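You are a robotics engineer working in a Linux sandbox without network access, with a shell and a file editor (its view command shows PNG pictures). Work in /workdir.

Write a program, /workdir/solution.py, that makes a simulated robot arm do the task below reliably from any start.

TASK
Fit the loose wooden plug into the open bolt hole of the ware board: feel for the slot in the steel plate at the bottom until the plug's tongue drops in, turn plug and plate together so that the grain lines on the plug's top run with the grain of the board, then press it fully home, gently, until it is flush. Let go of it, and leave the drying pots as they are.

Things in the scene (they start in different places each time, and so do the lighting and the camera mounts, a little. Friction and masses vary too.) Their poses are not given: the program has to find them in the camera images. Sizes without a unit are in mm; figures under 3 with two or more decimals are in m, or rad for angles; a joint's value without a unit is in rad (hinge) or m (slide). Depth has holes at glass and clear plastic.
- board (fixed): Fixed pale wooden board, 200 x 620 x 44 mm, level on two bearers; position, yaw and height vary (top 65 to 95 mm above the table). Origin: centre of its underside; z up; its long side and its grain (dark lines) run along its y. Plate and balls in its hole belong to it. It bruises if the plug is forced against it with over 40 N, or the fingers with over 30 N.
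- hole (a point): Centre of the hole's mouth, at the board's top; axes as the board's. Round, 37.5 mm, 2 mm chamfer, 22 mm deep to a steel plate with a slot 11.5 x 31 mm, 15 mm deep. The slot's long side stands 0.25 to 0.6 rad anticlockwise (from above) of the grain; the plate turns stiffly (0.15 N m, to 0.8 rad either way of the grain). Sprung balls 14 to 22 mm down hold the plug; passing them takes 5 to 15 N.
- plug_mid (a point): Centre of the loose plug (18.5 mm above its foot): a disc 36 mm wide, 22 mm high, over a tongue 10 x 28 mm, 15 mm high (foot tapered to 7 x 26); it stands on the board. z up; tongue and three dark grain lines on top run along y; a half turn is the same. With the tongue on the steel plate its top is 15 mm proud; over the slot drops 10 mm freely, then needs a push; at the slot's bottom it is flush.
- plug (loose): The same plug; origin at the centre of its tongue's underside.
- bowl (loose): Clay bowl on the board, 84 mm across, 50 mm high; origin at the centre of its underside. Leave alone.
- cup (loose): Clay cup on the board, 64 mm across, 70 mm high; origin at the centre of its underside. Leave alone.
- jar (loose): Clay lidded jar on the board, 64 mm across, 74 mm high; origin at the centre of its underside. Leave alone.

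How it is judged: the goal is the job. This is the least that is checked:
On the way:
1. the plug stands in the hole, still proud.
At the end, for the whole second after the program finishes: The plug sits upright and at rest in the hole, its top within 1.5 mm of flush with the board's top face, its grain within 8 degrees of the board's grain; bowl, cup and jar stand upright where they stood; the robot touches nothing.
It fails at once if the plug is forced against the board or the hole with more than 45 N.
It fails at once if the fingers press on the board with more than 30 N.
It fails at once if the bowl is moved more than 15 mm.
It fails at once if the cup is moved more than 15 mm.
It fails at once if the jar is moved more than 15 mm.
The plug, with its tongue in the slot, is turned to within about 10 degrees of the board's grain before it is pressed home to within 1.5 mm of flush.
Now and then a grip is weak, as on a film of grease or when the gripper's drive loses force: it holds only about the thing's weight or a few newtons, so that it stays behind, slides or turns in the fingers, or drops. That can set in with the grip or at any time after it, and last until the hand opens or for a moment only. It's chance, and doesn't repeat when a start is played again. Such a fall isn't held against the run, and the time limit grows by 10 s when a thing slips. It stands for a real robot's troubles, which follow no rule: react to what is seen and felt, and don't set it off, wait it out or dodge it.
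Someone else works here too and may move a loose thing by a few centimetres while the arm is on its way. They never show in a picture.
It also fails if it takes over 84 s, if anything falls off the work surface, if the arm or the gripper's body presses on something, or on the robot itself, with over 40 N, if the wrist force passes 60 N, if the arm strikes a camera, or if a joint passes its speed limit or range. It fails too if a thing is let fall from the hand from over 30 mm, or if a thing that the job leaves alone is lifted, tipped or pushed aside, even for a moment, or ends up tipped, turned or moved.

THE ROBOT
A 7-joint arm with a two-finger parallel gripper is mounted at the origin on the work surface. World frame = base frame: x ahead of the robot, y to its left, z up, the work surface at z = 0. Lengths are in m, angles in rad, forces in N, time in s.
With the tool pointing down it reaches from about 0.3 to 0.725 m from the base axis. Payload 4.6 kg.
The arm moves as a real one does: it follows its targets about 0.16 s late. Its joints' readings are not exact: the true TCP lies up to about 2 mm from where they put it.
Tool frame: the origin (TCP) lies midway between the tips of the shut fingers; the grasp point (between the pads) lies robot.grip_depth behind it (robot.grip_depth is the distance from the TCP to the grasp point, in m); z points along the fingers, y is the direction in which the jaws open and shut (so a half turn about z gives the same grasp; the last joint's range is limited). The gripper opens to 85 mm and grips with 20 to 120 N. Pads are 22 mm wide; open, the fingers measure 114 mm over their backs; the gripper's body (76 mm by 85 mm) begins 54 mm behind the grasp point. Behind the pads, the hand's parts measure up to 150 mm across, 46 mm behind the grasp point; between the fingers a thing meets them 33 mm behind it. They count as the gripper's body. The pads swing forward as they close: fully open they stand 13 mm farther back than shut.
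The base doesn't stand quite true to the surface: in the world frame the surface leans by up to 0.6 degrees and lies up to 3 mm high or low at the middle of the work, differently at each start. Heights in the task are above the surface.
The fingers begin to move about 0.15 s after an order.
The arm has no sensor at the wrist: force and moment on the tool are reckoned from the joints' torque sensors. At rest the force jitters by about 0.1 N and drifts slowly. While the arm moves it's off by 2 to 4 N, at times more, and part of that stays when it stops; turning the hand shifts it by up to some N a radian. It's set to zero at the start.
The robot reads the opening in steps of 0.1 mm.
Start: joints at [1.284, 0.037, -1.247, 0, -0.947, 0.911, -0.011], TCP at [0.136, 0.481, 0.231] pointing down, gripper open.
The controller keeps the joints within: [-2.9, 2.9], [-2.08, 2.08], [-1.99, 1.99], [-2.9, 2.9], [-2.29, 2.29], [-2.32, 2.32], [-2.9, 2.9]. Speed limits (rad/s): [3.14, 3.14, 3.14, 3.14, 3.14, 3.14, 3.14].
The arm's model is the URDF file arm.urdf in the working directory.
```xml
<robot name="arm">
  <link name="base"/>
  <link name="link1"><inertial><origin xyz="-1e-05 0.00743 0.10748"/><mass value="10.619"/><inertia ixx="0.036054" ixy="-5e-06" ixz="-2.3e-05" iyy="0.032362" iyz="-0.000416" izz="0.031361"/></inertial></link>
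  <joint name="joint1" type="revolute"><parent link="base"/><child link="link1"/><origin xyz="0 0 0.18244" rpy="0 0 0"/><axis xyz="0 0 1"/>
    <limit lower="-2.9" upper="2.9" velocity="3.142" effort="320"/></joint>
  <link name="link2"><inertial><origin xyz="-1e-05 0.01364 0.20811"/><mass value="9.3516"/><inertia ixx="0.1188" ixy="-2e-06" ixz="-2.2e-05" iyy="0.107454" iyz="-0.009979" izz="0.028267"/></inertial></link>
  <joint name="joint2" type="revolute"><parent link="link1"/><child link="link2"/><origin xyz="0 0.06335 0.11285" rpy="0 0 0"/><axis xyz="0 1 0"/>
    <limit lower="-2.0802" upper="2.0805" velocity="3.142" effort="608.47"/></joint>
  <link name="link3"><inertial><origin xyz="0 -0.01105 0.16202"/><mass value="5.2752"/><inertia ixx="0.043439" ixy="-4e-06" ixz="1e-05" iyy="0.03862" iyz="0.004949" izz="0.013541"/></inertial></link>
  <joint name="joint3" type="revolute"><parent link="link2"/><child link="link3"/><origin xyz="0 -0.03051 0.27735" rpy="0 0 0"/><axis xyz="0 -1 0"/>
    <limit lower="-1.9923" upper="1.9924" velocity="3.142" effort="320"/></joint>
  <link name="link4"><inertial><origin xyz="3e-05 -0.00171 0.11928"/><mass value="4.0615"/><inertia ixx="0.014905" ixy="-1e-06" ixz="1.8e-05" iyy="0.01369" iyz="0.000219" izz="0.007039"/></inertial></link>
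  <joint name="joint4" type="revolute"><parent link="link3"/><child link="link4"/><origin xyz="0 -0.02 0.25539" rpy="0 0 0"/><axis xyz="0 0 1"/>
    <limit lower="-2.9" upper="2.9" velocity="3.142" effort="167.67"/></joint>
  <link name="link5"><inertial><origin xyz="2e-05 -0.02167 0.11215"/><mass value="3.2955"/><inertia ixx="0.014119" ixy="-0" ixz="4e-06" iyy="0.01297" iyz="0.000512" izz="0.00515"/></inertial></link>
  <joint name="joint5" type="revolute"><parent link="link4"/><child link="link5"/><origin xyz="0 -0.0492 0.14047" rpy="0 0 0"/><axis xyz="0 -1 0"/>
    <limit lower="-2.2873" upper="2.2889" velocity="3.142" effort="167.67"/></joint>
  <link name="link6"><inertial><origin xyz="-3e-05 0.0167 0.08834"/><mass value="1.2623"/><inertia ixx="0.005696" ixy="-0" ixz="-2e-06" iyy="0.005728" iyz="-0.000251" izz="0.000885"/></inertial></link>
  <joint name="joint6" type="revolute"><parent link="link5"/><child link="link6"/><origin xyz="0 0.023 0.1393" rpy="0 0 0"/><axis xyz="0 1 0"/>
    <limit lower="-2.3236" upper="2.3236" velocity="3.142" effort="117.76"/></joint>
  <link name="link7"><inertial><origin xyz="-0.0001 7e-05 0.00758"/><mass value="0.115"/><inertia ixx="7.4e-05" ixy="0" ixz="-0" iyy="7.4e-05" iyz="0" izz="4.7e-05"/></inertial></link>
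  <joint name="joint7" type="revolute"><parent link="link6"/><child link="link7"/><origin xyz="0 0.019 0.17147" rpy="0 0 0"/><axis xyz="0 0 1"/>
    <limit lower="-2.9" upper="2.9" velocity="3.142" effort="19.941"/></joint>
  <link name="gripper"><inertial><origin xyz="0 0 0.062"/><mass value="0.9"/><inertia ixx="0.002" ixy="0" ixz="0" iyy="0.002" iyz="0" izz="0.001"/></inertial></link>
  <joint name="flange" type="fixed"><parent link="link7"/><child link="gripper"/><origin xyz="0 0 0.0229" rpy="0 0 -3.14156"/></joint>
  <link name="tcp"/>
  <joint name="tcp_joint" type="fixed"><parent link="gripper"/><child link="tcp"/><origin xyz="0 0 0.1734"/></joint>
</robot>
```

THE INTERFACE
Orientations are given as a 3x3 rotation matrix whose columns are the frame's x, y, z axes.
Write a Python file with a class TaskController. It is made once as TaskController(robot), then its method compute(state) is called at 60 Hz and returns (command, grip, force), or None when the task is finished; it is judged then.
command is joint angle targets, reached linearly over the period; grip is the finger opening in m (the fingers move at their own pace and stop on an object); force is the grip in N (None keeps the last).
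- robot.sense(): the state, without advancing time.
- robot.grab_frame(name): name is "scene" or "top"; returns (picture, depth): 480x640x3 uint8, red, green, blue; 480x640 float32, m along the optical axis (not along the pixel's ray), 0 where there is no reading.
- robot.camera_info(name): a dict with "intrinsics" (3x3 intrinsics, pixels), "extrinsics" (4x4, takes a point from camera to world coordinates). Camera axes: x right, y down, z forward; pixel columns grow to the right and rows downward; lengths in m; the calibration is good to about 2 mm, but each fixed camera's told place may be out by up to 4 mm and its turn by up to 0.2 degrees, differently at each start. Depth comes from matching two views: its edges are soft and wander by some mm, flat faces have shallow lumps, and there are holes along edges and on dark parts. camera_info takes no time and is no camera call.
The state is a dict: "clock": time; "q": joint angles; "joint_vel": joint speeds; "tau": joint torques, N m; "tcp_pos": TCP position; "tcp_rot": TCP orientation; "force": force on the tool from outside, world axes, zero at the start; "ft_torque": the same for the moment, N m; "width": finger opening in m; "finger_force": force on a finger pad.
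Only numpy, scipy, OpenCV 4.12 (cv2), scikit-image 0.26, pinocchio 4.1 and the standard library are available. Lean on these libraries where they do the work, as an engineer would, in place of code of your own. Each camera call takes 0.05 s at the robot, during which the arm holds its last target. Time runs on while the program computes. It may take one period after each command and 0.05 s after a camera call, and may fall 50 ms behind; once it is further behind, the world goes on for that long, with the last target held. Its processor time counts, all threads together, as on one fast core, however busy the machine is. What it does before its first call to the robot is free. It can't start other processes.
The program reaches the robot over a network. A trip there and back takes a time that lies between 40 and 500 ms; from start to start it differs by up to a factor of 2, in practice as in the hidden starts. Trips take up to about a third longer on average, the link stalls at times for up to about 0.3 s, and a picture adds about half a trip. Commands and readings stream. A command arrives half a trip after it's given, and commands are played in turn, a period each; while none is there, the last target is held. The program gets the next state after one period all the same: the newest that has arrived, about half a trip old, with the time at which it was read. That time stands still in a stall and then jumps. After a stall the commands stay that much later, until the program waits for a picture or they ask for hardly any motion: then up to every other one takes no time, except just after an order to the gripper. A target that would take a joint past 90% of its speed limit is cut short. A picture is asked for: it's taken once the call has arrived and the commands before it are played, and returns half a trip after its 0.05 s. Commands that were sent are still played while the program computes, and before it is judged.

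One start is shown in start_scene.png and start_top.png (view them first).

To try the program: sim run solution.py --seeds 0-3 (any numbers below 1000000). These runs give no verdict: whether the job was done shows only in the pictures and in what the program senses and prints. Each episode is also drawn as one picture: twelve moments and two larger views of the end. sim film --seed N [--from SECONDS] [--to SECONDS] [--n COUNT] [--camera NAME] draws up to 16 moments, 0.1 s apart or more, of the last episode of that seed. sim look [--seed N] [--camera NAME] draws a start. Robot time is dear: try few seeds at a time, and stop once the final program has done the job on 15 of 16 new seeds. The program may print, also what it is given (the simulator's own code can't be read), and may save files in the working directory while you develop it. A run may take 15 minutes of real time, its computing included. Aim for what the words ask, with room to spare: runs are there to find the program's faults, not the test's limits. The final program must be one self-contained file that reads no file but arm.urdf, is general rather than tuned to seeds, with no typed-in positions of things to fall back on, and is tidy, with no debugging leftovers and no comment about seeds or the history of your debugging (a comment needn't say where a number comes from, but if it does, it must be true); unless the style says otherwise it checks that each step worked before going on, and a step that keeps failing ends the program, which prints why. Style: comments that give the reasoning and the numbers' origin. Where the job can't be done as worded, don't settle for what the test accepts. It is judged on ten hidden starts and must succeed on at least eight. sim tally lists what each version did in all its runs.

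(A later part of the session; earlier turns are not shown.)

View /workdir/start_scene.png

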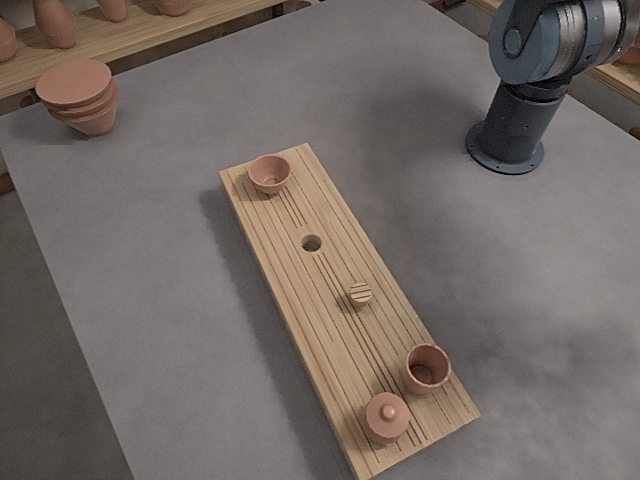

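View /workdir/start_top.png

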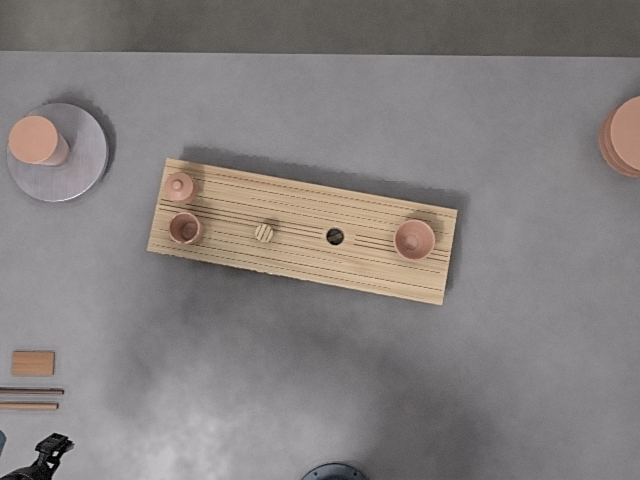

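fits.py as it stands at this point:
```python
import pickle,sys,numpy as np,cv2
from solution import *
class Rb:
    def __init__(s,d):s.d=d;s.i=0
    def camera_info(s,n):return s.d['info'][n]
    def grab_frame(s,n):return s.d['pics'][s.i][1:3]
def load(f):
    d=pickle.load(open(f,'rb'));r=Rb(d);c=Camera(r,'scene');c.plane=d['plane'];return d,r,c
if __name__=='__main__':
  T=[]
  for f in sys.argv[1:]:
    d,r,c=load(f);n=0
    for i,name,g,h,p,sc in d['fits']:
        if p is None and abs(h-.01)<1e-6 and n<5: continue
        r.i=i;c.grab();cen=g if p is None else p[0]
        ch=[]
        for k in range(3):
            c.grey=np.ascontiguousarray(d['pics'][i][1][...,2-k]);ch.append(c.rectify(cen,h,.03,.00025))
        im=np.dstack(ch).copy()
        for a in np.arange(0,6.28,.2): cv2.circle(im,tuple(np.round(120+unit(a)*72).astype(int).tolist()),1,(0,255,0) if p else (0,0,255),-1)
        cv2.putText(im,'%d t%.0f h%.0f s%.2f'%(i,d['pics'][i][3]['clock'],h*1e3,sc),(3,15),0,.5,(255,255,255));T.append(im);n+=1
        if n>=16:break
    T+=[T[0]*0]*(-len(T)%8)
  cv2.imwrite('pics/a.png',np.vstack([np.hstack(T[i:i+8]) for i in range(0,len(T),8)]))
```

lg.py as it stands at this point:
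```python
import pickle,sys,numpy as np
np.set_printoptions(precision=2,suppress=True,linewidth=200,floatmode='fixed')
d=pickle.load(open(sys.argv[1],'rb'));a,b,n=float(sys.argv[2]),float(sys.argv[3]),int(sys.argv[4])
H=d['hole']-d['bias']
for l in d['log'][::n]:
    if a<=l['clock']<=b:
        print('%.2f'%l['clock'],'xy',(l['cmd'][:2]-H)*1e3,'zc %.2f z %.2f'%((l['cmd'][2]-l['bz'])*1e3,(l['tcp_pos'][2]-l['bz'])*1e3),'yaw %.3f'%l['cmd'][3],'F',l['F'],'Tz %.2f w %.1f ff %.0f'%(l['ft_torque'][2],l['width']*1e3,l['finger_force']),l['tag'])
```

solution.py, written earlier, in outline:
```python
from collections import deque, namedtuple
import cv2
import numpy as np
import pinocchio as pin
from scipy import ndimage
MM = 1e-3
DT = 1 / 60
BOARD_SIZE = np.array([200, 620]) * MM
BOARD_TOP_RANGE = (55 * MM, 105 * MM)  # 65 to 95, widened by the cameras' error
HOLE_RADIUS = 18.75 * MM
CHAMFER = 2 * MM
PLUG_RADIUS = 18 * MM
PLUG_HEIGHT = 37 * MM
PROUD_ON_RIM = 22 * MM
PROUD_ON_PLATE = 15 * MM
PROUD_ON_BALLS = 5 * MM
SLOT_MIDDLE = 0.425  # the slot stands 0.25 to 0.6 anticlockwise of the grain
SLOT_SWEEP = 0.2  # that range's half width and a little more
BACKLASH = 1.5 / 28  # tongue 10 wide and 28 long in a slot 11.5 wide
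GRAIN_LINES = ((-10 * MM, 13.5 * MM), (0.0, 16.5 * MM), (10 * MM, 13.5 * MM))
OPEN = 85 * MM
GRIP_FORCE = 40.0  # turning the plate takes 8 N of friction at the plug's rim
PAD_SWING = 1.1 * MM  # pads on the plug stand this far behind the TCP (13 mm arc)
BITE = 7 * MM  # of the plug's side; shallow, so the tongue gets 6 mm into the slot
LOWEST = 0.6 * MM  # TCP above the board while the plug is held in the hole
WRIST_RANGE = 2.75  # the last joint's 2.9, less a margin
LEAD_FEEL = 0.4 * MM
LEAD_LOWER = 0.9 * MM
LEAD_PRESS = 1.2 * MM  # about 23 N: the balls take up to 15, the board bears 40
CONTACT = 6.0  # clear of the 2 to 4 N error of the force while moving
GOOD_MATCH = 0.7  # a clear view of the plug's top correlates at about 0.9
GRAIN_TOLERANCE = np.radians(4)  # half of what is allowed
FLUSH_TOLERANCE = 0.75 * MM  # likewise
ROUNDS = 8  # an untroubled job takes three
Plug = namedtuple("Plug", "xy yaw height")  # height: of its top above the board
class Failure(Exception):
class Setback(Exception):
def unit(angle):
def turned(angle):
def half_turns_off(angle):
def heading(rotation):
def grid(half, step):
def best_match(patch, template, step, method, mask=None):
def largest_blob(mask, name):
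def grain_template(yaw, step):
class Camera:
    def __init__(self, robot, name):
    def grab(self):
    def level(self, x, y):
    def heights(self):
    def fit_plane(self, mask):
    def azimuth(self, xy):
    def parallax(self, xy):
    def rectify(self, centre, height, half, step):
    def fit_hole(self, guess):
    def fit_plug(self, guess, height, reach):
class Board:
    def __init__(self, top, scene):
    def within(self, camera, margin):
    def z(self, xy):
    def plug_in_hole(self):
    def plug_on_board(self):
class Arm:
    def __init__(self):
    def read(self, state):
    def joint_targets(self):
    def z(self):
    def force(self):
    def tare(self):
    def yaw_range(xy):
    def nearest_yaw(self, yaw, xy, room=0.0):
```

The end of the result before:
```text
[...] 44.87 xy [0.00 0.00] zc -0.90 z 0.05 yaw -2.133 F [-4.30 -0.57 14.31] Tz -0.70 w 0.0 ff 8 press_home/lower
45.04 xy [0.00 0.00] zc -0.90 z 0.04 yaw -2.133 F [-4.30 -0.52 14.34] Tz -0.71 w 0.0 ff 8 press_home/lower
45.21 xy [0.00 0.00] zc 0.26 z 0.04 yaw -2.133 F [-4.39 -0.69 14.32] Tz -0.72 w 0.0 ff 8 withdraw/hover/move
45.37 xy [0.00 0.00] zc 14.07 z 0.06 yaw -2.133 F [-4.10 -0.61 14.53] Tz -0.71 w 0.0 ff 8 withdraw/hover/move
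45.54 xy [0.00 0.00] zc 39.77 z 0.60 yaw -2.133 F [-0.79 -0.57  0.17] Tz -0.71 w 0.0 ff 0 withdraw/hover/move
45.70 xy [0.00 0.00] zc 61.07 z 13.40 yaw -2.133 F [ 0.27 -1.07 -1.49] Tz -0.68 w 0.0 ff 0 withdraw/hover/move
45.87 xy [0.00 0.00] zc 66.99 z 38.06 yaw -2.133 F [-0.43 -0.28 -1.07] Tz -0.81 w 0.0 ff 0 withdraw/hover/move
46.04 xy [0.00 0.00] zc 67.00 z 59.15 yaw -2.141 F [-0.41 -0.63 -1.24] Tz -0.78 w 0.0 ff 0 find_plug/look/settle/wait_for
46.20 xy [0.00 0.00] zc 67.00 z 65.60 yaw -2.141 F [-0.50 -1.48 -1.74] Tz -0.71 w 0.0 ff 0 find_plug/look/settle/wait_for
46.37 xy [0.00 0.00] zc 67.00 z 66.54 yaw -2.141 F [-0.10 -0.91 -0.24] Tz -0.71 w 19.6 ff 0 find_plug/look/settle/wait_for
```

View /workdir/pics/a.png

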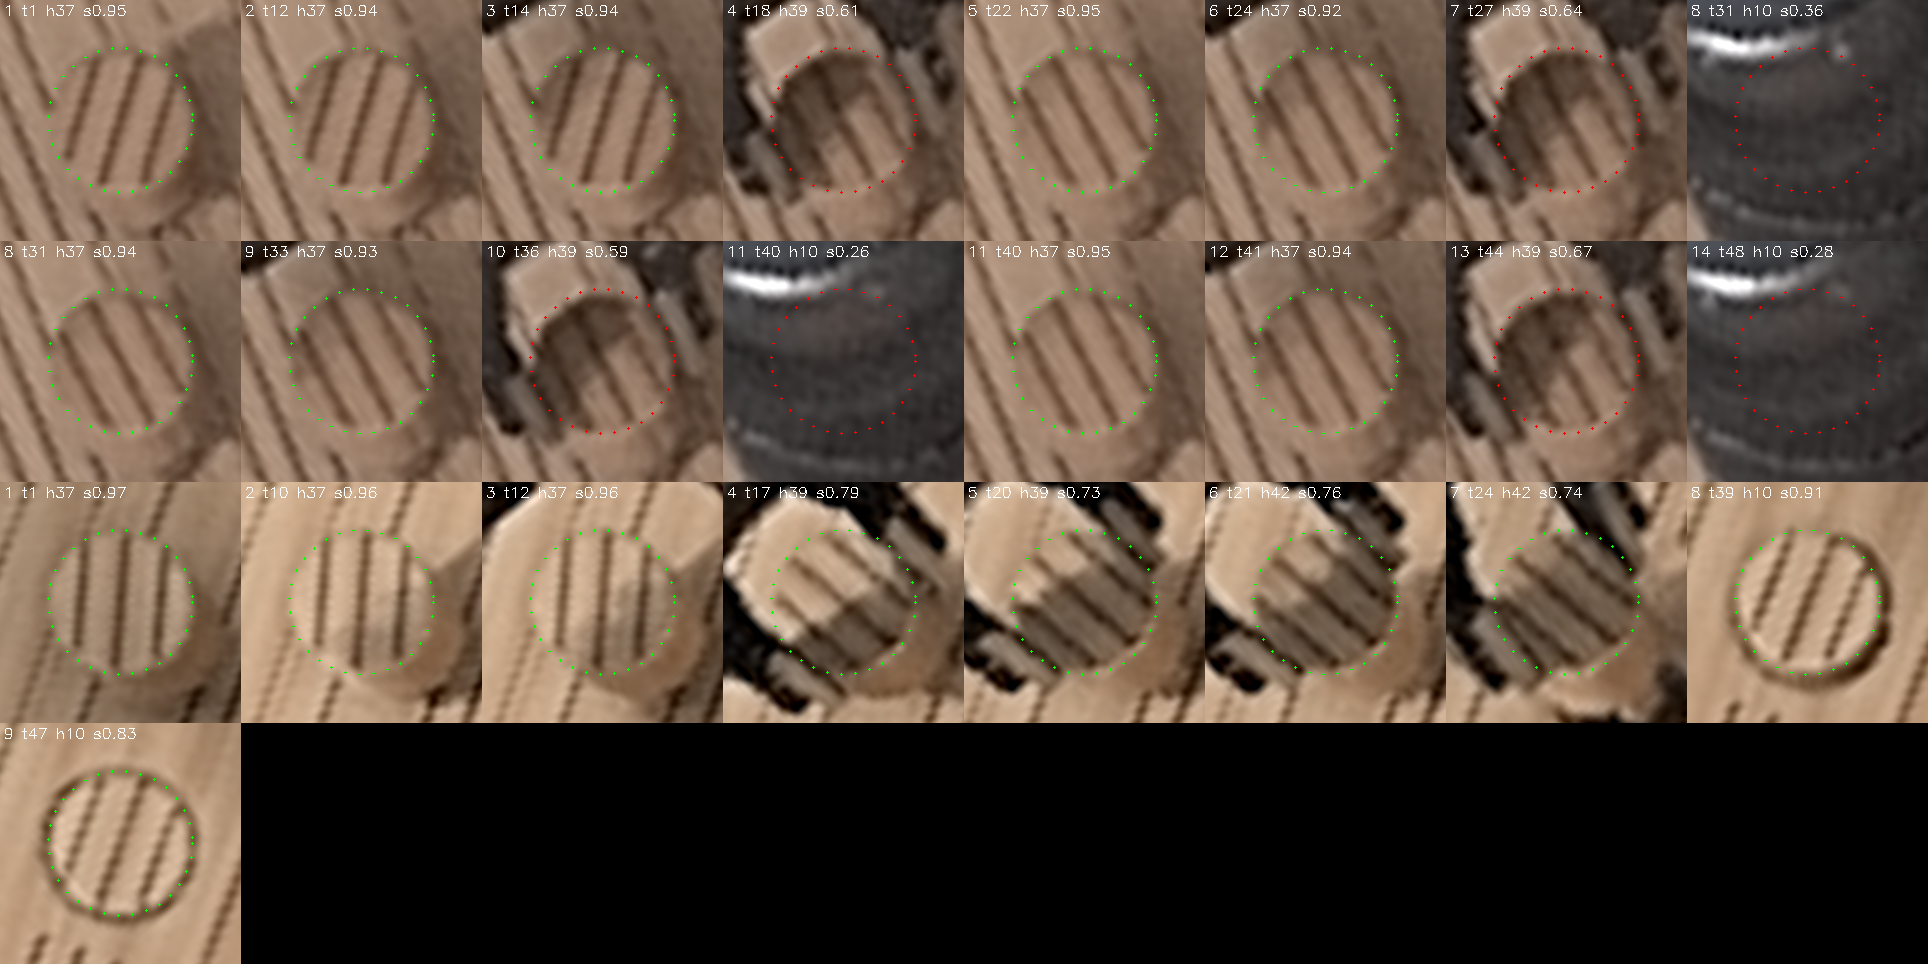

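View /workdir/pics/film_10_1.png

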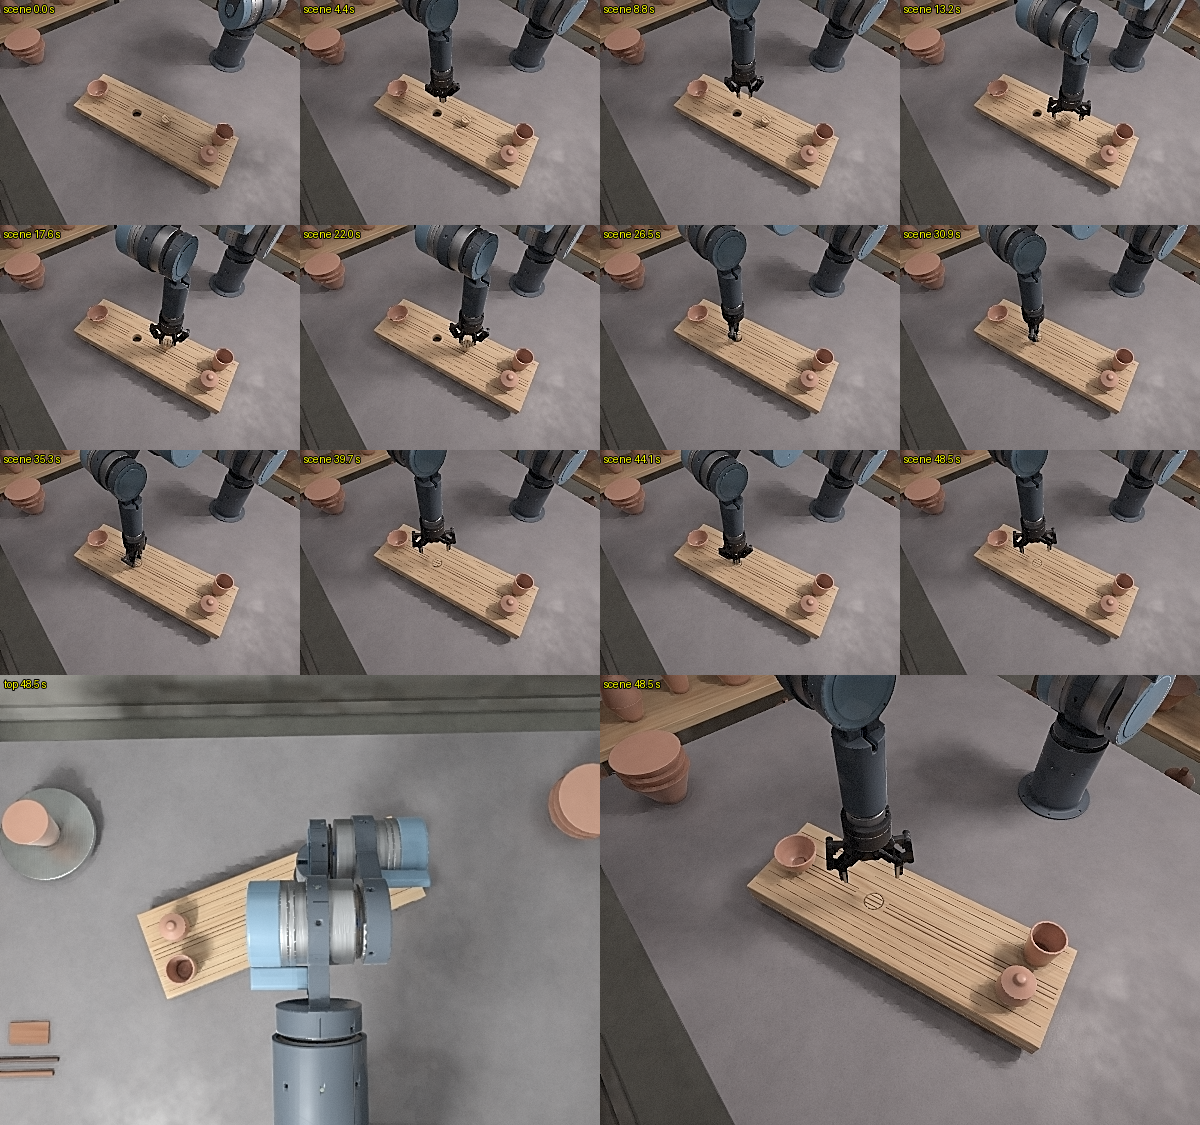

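```bash
cd /workdir; cat > t2.py <<'E'
import solution; solution.GOOD_MATCH=0.2
from fits import *
np.set_printoptions(precision=2,suppress=True,linewidth=200,floatmode='fixed')
d,r,c=load('data/run_4403942992.pkl')
g=d['fits'][0][4][0]
for i in range(1,len(d['pics'])):
    r.i=i;c.grab();st=d['pics'][i][3];held=st['width']<.04
    l=min(d['log'],key=lambda l:abs(l['clock']-st['clock']))
    h=st['tcp_pos'][2]-l['bz']+.0081 if held else .037
    p=c.fit_plug(g,h,.012)
    a=c.azimuth(g);R=turned(a)
    hh=c.heights();m=np.linalg.norm(c.points[...,:2]-p.xy,axis=-1)<.009
    print(i,held,(p.xy-g)@R*1e3,'tcp',(st['tcp_pos'][:2]-g)@R*1e3,'cmd',(l['cmd'][:2]-g)@R*1e3,'h %.1f'%(h*1e3),'%.0f %.2f'%(np.degrees(p.yaw),c.score),'depth %.1f'%(np.median(hh[m&(hh>.025)&(hh<.055)])*1e3))
E
python t2.py;  python lg.py data/run_4403942992.pkl 14 22 8
```

```text
1 False [0.00 0.00] tcp [171.56 646.24] cmd [171.44 646.21] h 37.0 107 0.95 depth 36.5
2 False [0.00 0.00] tcp [ 1.87 -3.22] cmd [ 1.93 -3.24] h 37.0 107 0.94 depth 38.1
3 False [0.00 0.00] tcp [ 1.95 -3.31] cmd [ 1.83 -3.36] h 37.0 107 0.94 depth 37.1
4 True [0.44 0.23] tcp [ 1.88 -3.37] cmd [ 1.83 -3.36] h 39.0 63 0.61 depth 39.1
5 False [-0.78 -0.13] tcp [ 1.85 -3.31] cmd [ 1.77 -3.36] h 37.0 63 0.95 depth 37.1
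6 False [-0.78 -0.13] tcp [ 1.54 -3.42] cmd [ 1.54 -3.39] h 37.0 63 0.92 depth 37.0
7 True [-0.12  0.22] tcp [ 1.53 -3.43] cmd [ 1.54 -3.39] h 39.0 63 0.64 depth 37.9
8 False [-0.78 -0.13] tcp [ 1.56 -3.36] cmd [ 1.49 -3.38] h 37.0 63 0.94 depth 36.8
9 False [-0.56 -0.01] tcp [ 1.08 -3.29] cmd [ 1.04 -3.29] h 37.0 63 0.93 depth 37.2
10 True [-0.45  0.33] tcp [ 1.07 -3.31] cmd [ 1.04 -3.29] h 38.9 63 0.59 depth 38.3
11 False [-0.56 -0.01] tcp [ 1.05 -3.25] cmd [ 0.98 -3.28] h 37.0 63 0.95 depth 37.8
12 False [-0.56 -0.01] tcp [ 0.90 -3.30] cmd [ 0.93 -3.26] h 37.0 63 0.94 depth 37.1
13 True [-0.67  0.21] tcp [ 0.90 -3.28] cmd [ 0.93 -3.26] h 38.9 63 0.68 depth 38.9
14 False [-1.35  0.42] tcp [ 0.94 -3.24] cmd [ 0.90 -3.21] h 37.0 63 0.94 depth 37.6
15 False [-0.79  0.43] tcp [ 0.68 -2.75] cmd [ 0.66 -2.73] h 37.0 63 0.93 depth 37.3
16 True [-1.58  0.87] tcp [ 0.61 -2.77] cmd [ 0.66 -2.73] h 38.9 62 0.70 depth 39.8
17 False [-1.36  0.98] tcp [ 0.65 -2.71] cmd [ 0.66 -2.68] h 37.0 63 0.93 depth 37.4
18 False [-0.80  0.99] tcp [ 0.59 -2.22] cmd [ 0.60 -2.20] h 37.0 63 0.91 depth 37.1
19 True [-0.47  1.45] tcp [ 0.60 -2.23] cmd [ 0.60 -2.20] h 38.9 62 0.62 depth 38.2
20 False [-1.36  0.98] tcp [ 0.59 -2.17] cmd [ 0.67 -2.21] h 37.0 63 0.93 depth 37.8
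21 False [-0.80  0.99] tcp [ 0.96 -2.29] cmd [ 0.94 -2.26] h 37.0 62 0.91 depth 37.0
22 True [-0.69  1.33] tcp [ 0.98 -2.27] cmd [ 0.94 -2.26] h 38.9 63 0.61 depth 38.8
23 False [-0.58  1.11] tcp [ 0.95 -2.23] cmd [ 1.00 -2.24] h 37.0 63 0.92 depth 37.1
24 False [-0.58  1.11] tcp [ 1.25 -2.19] cmd [ 1.22 -2.18] h 37.0 63 0.92 depth 37.3
25 True [-0.47  1.45] tcp [ 1.24 -2.19] cmd [ 1.22 -2.18] h 38.9 63 0.63 depth 37.9
14.01 xy [ 84.78 131.20] zc 28.90 z 28.91 yaw 1.099 F [-1.54  0.06  0.43] Tz 0.03 w 85.0 ff 0 pick_up/move
14.14 xy [ 84.78 131.20] zc 28.90 z 28.90 yaw 1.151 F [-1.10  0.09  0.48] Tz 0.03 w 85.0 ff 0 pick_up/move
14.28 xy [ 84.78 131.20] zc 28.90 z 28.90 yaw 1.320 F [-1.36  0.16  0.66] Tz 0.03 w 85.0 ff 0 pick_up/move
14.42 xy [ 84.78 131.20] zc 28.90 z 28.88 yaw 1.559 F [-0.07 -0.38  0.89] Tz -0.00 w 85.0 ff 0 pick_up/move
14.55 xy [ 84.78 131.20] zc 28.90 z 28.89 yaw 1.765 F [-1.51  0.27  0.73] Tz 0.05 w 85.0 ff 0 pick_up/move
14.68 xy [ 84.78 131.20] zc 28.90 z 28.89 yaw 1.860 F [-2.44  1.69  0.08] Tz 0.01 w 85.0 ff 0 pick_up/move
14.82 xy [ 84.78 131.20] zc 28.90 z 28.90 yaw 1.868 F [-3.63  0.34  0.41] Tz 0.04 w 85.0 ff 0 pick_up/settle/wait_for
14.94 xy [ 84.78 131.20] zc 28.90 z 28.90 yaw 1.868 F [-4.43  0.65 -0.03] Tz -0.02 w 85.0 ff 0 pick_up/settle/wait_for
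15.08 xy [ 84.78 131.20] zc 28.90 z 28.90 yaw 1.868 F [-5.69  0.12  0.94] Tz 0.02 w 85.0 ff 0 pick_up/settle/wait_for
15.22 xy [ 84.78 131.20] zc 28.90 z 28.90 yaw 1.868 F [-6.11 -0.34  1.34] Tz 0.03 w 85.0 ff 0 pick_up/grasp/wait
15.35 xy [ 84.78 131.20] zc 28.90 z 28.90 yaw 1.868 F [-5.70 -0.50  1.27] Tz 0.03 w 85.0 ff 0 pick_up/grasp/wait
15.47 xy [ 84.78 131.20] zc 28.90 z 28.91 yaw 1.868 F [-5.81 -0.47  0.86] Tz 0.04 w 78.3 ff 0 pick_up/grasp/slide_fingers
15.62 xy [ 84.78 131.20] zc 28.90 z 28.91 yaw 1.868 F [-5.82 -0.70  1.01] Tz 0.04 w 58.6 ff 0 pick_up/grasp/slide_fingers
15.75 xy [ 84.78 131.20] zc 28.90 z 28.90 yaw 1.868 F [-5.61 -0.46  0.86] Tz 0.03 w 47.6 ff 0 pick_up/grasp/slide_fingers
15.88 xy [ 84.78 131.20] zc 28.90 z 28.89 yaw 1.868 F [-5.72 -0.42  0.88] Tz 0.04 w 42.3 ff 0 pick_up/grasp/wait_for
16.02 xy [ 84.78 131.20] zc 28.90 z 28.90 yaw 1.868 F [-5.63 -0.31  0.83] Tz 0.04 w 37.0 ff 0 pick_up/grasp/wait_for
16.15 xy [ 84.78 131.20] zc 28.90 z 29.06 yaw 1.868 F [-10.03  -0.57  20.80] Tz 0.00 w 33.5 ff 38 pick_up/grasp/wait
16.28 xy [ 84.78 131.20] zc 28.90 z 29.06 yaw 1.868 F [-10.15  -0.58  20.24] Tz 0.01 w 33.5 ff 38 pick_up/grasp/wait
16.40 xy [ 84.78 131.20] zc 29.45 z 29.06 yaw 1.868 F [-10.22  -0.59  20.28] Tz 0.01 w 33.5 ff 38 pick_up/move
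16.54 xy [ 84.78 131.20] zc 30.90 z 29.06 yaw 1.866 F [-10.20  -0.57  20.29] Tz 0.01 w 33.5 ff 38 pick_up/move
16.68 xy [ 84.78 131.20] zc 30.90 z 29.07 yaw 1.800 F [-10.07  -0.52  20.27] Tz 0.01 w 33.5 ff 38 pick_up/move
16.82 xy [ 84.78 131.20] zc 30.90 z 29.31 yaw 1.618 F [-6.55  0.20  2.96] Tz -0.00 w 33.4 ff 40 pick_up/move
16.95 xy [ 84.78 131.20] zc 30.90 z 29.67 yaw 1.377 F [-4.86 -0.83 -0.46] Tz 0.07 w 33.4 ff 40 pick_up/move
17.07 xy [ 84.78 131.20] zc 30.90 z 29.82 yaw 1.182 F [-3.80  1.42  0.88] Tz -0.05 w 33.4 ff 40 pick_up/move
17.21 xy [ 84.78 131.20] zc 30.90 z 29.86 yaw 1.102 F [-3.11  1.46 -0.30] Tz 0.00 w 33.4 ff 40 pick_up/move
17.35 xy [ 84.78 131.20] zc 30.90 z 29.86 yaw 1.098 F [-2.00  0.53  0.30] Tz 0.01 w 33.4 ff 40 pick_up/see_held_plug/see_held_plug/look/settle/wait_for
17.48 xy [ 84.78 131.20] zc 30.90 z 29.85 yaw 1.098 F [-1.35 -0.90 -0.62] Tz 0.04 w 33.4 ff 40 pick_up/see_held_plug/see_held_plug/look/settle/wait_for
17.62 xy [ 84.78 131.20] zc 30.90 z 29.85 yaw 1.098 F [-0.93  0.52 -1.58] Tz 0.01 w 33.4 ff 40 pick_up/see_held_plug/see_held_plug/look/settle/wait_for
17.75 xy [ 84.78 131.20] zc 30.90 z 30.11 yaw 1.098 F [-1.07  1.44 -0.64] Tz -0.02 w 33.4 ff 40 pick_up/see_held_plug/see_held_plug/look/settle/wait_for
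17.88 xy [ 84.78 131.20] zc 30.90 z 30.47 yaw 1.098 F [-0.92  1.52 -0.54] Tz -0.03 w 33.4 ff 40 pick_up/see_held_plug/see_held_plug/look/settle/wait_for
18.48 xy [ 84.78 131.20] zc 30.90 z 30.88 yaw 1.098 F [ 0.13  0.69 -0.06] Tz -0.04 w 33.4 ff 40 set_down/tare/wait
18.62 xy [ 84.78 131.20] zc 30.82 z 30.89 yaw 1.098 F [-0.03 -0.03  0.11] Tz -0.04 w 33.4 ff 40 set_down/lower
18.75 xy [ 84.78 131.20] zc 30.15 z 30.90 yaw 1.098 F [-0.02  0.15 -0.04] Tz -0.04 w 33.4 ff 40 set_down/lower
18.88 xy [ 84.78 131.20] zc 30.00 z 30.90 yaw 1.098 F [ 0.02 -0.03 -0.06] Tz -0.04 w 33.4 ff 40 set_down/lower
19.02 xy [ 84.78 131.20] zc 30.00 z 30.90 yaw 1.098 F [ 0.01 -0.14 -0.10] Tz -0.04 w 33.4 ff 40 set_down/lower
19.14 xy [ 84.78 131.20] zc 29.99 z 30.89 yaw 1.098 F [ 0.10  0.06 -0.15] Tz -0.05 w 33.4 ff 40 set_down/lower
19.28 xy [ 84.78 131.20] zc 29.67 z 30.57 yaw 1.098 F [-0.05  0.46 -0.28] Tz -0.06 w 33.4 ff 40 set_down/lower
19.42 xy [ 84.78 131.20] zc 29.47 z 30.37 yaw 1.098 F [-0.59 -0.05 -0.64] Tz -0.03 w 33.4 ff 40 set_down/lower
19.55 xy [ 84.78 131.20] zc 29.21 z 30.11 yaw 1.098 F [ 0.11  0.21 -0.35] Tz -0.07 w 33.4 ff 40 set_down/lower
19.68 xy [ 84.78 131.20] zc 28.90 z 29.68 yaw 1.098 F [0.18 0.83 0.48] Tz -0.07 w 33.4 ff 40 set_down/lower
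19.82 xy [ 84.78 131.20] zc 28.90 z 29.35 yaw 1.098 F [0.25 0.38 0.91] Tz -0.05 w 33.4 ff 40 set_down/lower
19.95 xy [ 84.78 131.20] zc 28.90 z 29.29 yaw 1.098 F [-0.99  0.16  4.82] Tz -0.05 w 33.4 ff 40 set_down/lower
20.08 xy [ 84.78 131.20] zc 29.28 z 29.27 yaw 1.098 F [-1.48  0.28  6.74] Tz -0.07 w 33.4 ff 40 withdraw/release/slide_fingers
20.22 xy [ 84.78 131.20] zc 29.28 z 29.26 yaw 1.098 F [-1.42  0.38  6.78] Tz -0.07 w 33.4 ff 40 withdraw/release/set_opening/wait_for
20.35 xy [ 84.78 131.20] zc 29.28 z 29.21 yaw 1.098 F [-0.21  0.36  3.02] Tz -0.05 w 34.6 ff 17 withdraw/release/set_opening/wait_for
20.48 xy [ 84.78 131.20] zc 29.28 z 29.12 yaw 1.098 F [ 0.39 -0.02  0.68] Tz -0.06 w 39.7 ff 0 withdraw/release/set_opening/wait_for
20.61 xy [ 84.78 131.20] zc 29.28 z 29.12 yaw 1.098 F [ 0.54 -0.08  0.80] Tz -0.05 w 53.4 ff 0 withdraw/release/set_opening/wait_for
20.75 xy [ 84.78 131.20] zc 29.28 z 29.12 yaw 1.098 F [0.55 0.06 0.74] Tz -0.06 w 73.7 ff 0 withdraw/release/set_opening/wait_for
20.88 xy [ 84.78 131.20] zc 29.49 z 29.13 yaw 1.098 F [ 0.47 -0.08  0.73] Tz -0.06 w 85.0 ff 0 withdraw/hover/move
21.02 xy [ 84.78 131.20] zc 36.16 z 29.11 yaw 1.098 F [ 0.41 -0.01  0.71] Tz -0.05 w 85.0 ff 0 withdraw/hover/move
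21.15 xy [ 84.78 131.20] zc 51.16 z 29.13 yaw 1.098 F [0.52 0.09 0.44] Tz -0.06 w 85.0 ff 0 withdraw/hover/move
21.28 xy [ 84.78 131.20] zc 63.90 z 32.88 yaw 1.098 F [ 0.09  0.33 -0.22] Tz -0.09 w 85.0 ff 0 withdraw/hover/move
21.41 xy [ 84.78 131.20] zc 67.00 z 44.42 yaw 1.098 F [ 0.55  0.12 -0.36] Tz -0.08 w 85.0 ff 0 withdraw/hover/move
21.54 xy [ 84.78 131.20] zc 67.00 z 58.21 yaw 1.098 F [-0.06  0.18 -0.17] Tz -0.04 w 85.0 ff 0 find_plug/look/settle/wait_for
21.68 xy [ 84.78 131.20] zc 67.00 z 65.26 yaw 1.098 F [ 0.13  0.09 -0.61] Tz -0.04 w 85.0 ff 0 find_plug/look/settle/wait_for
21.81 xy [ 84.78 131.20] zc 67.00 z 66.44 yaw 1.098 F [ 0.66  0.72 -0.12] Tz -0.09 w 85.0 ff 0 find_plug/look/settle/wait_for
21.94 xy [ 84.75 131.14] zc 67.00 z 66.72 yaw 1.098 F [0.29 0.34 0.47] Tz -0.07 w 85.0 ff 0 pick_up/move
```

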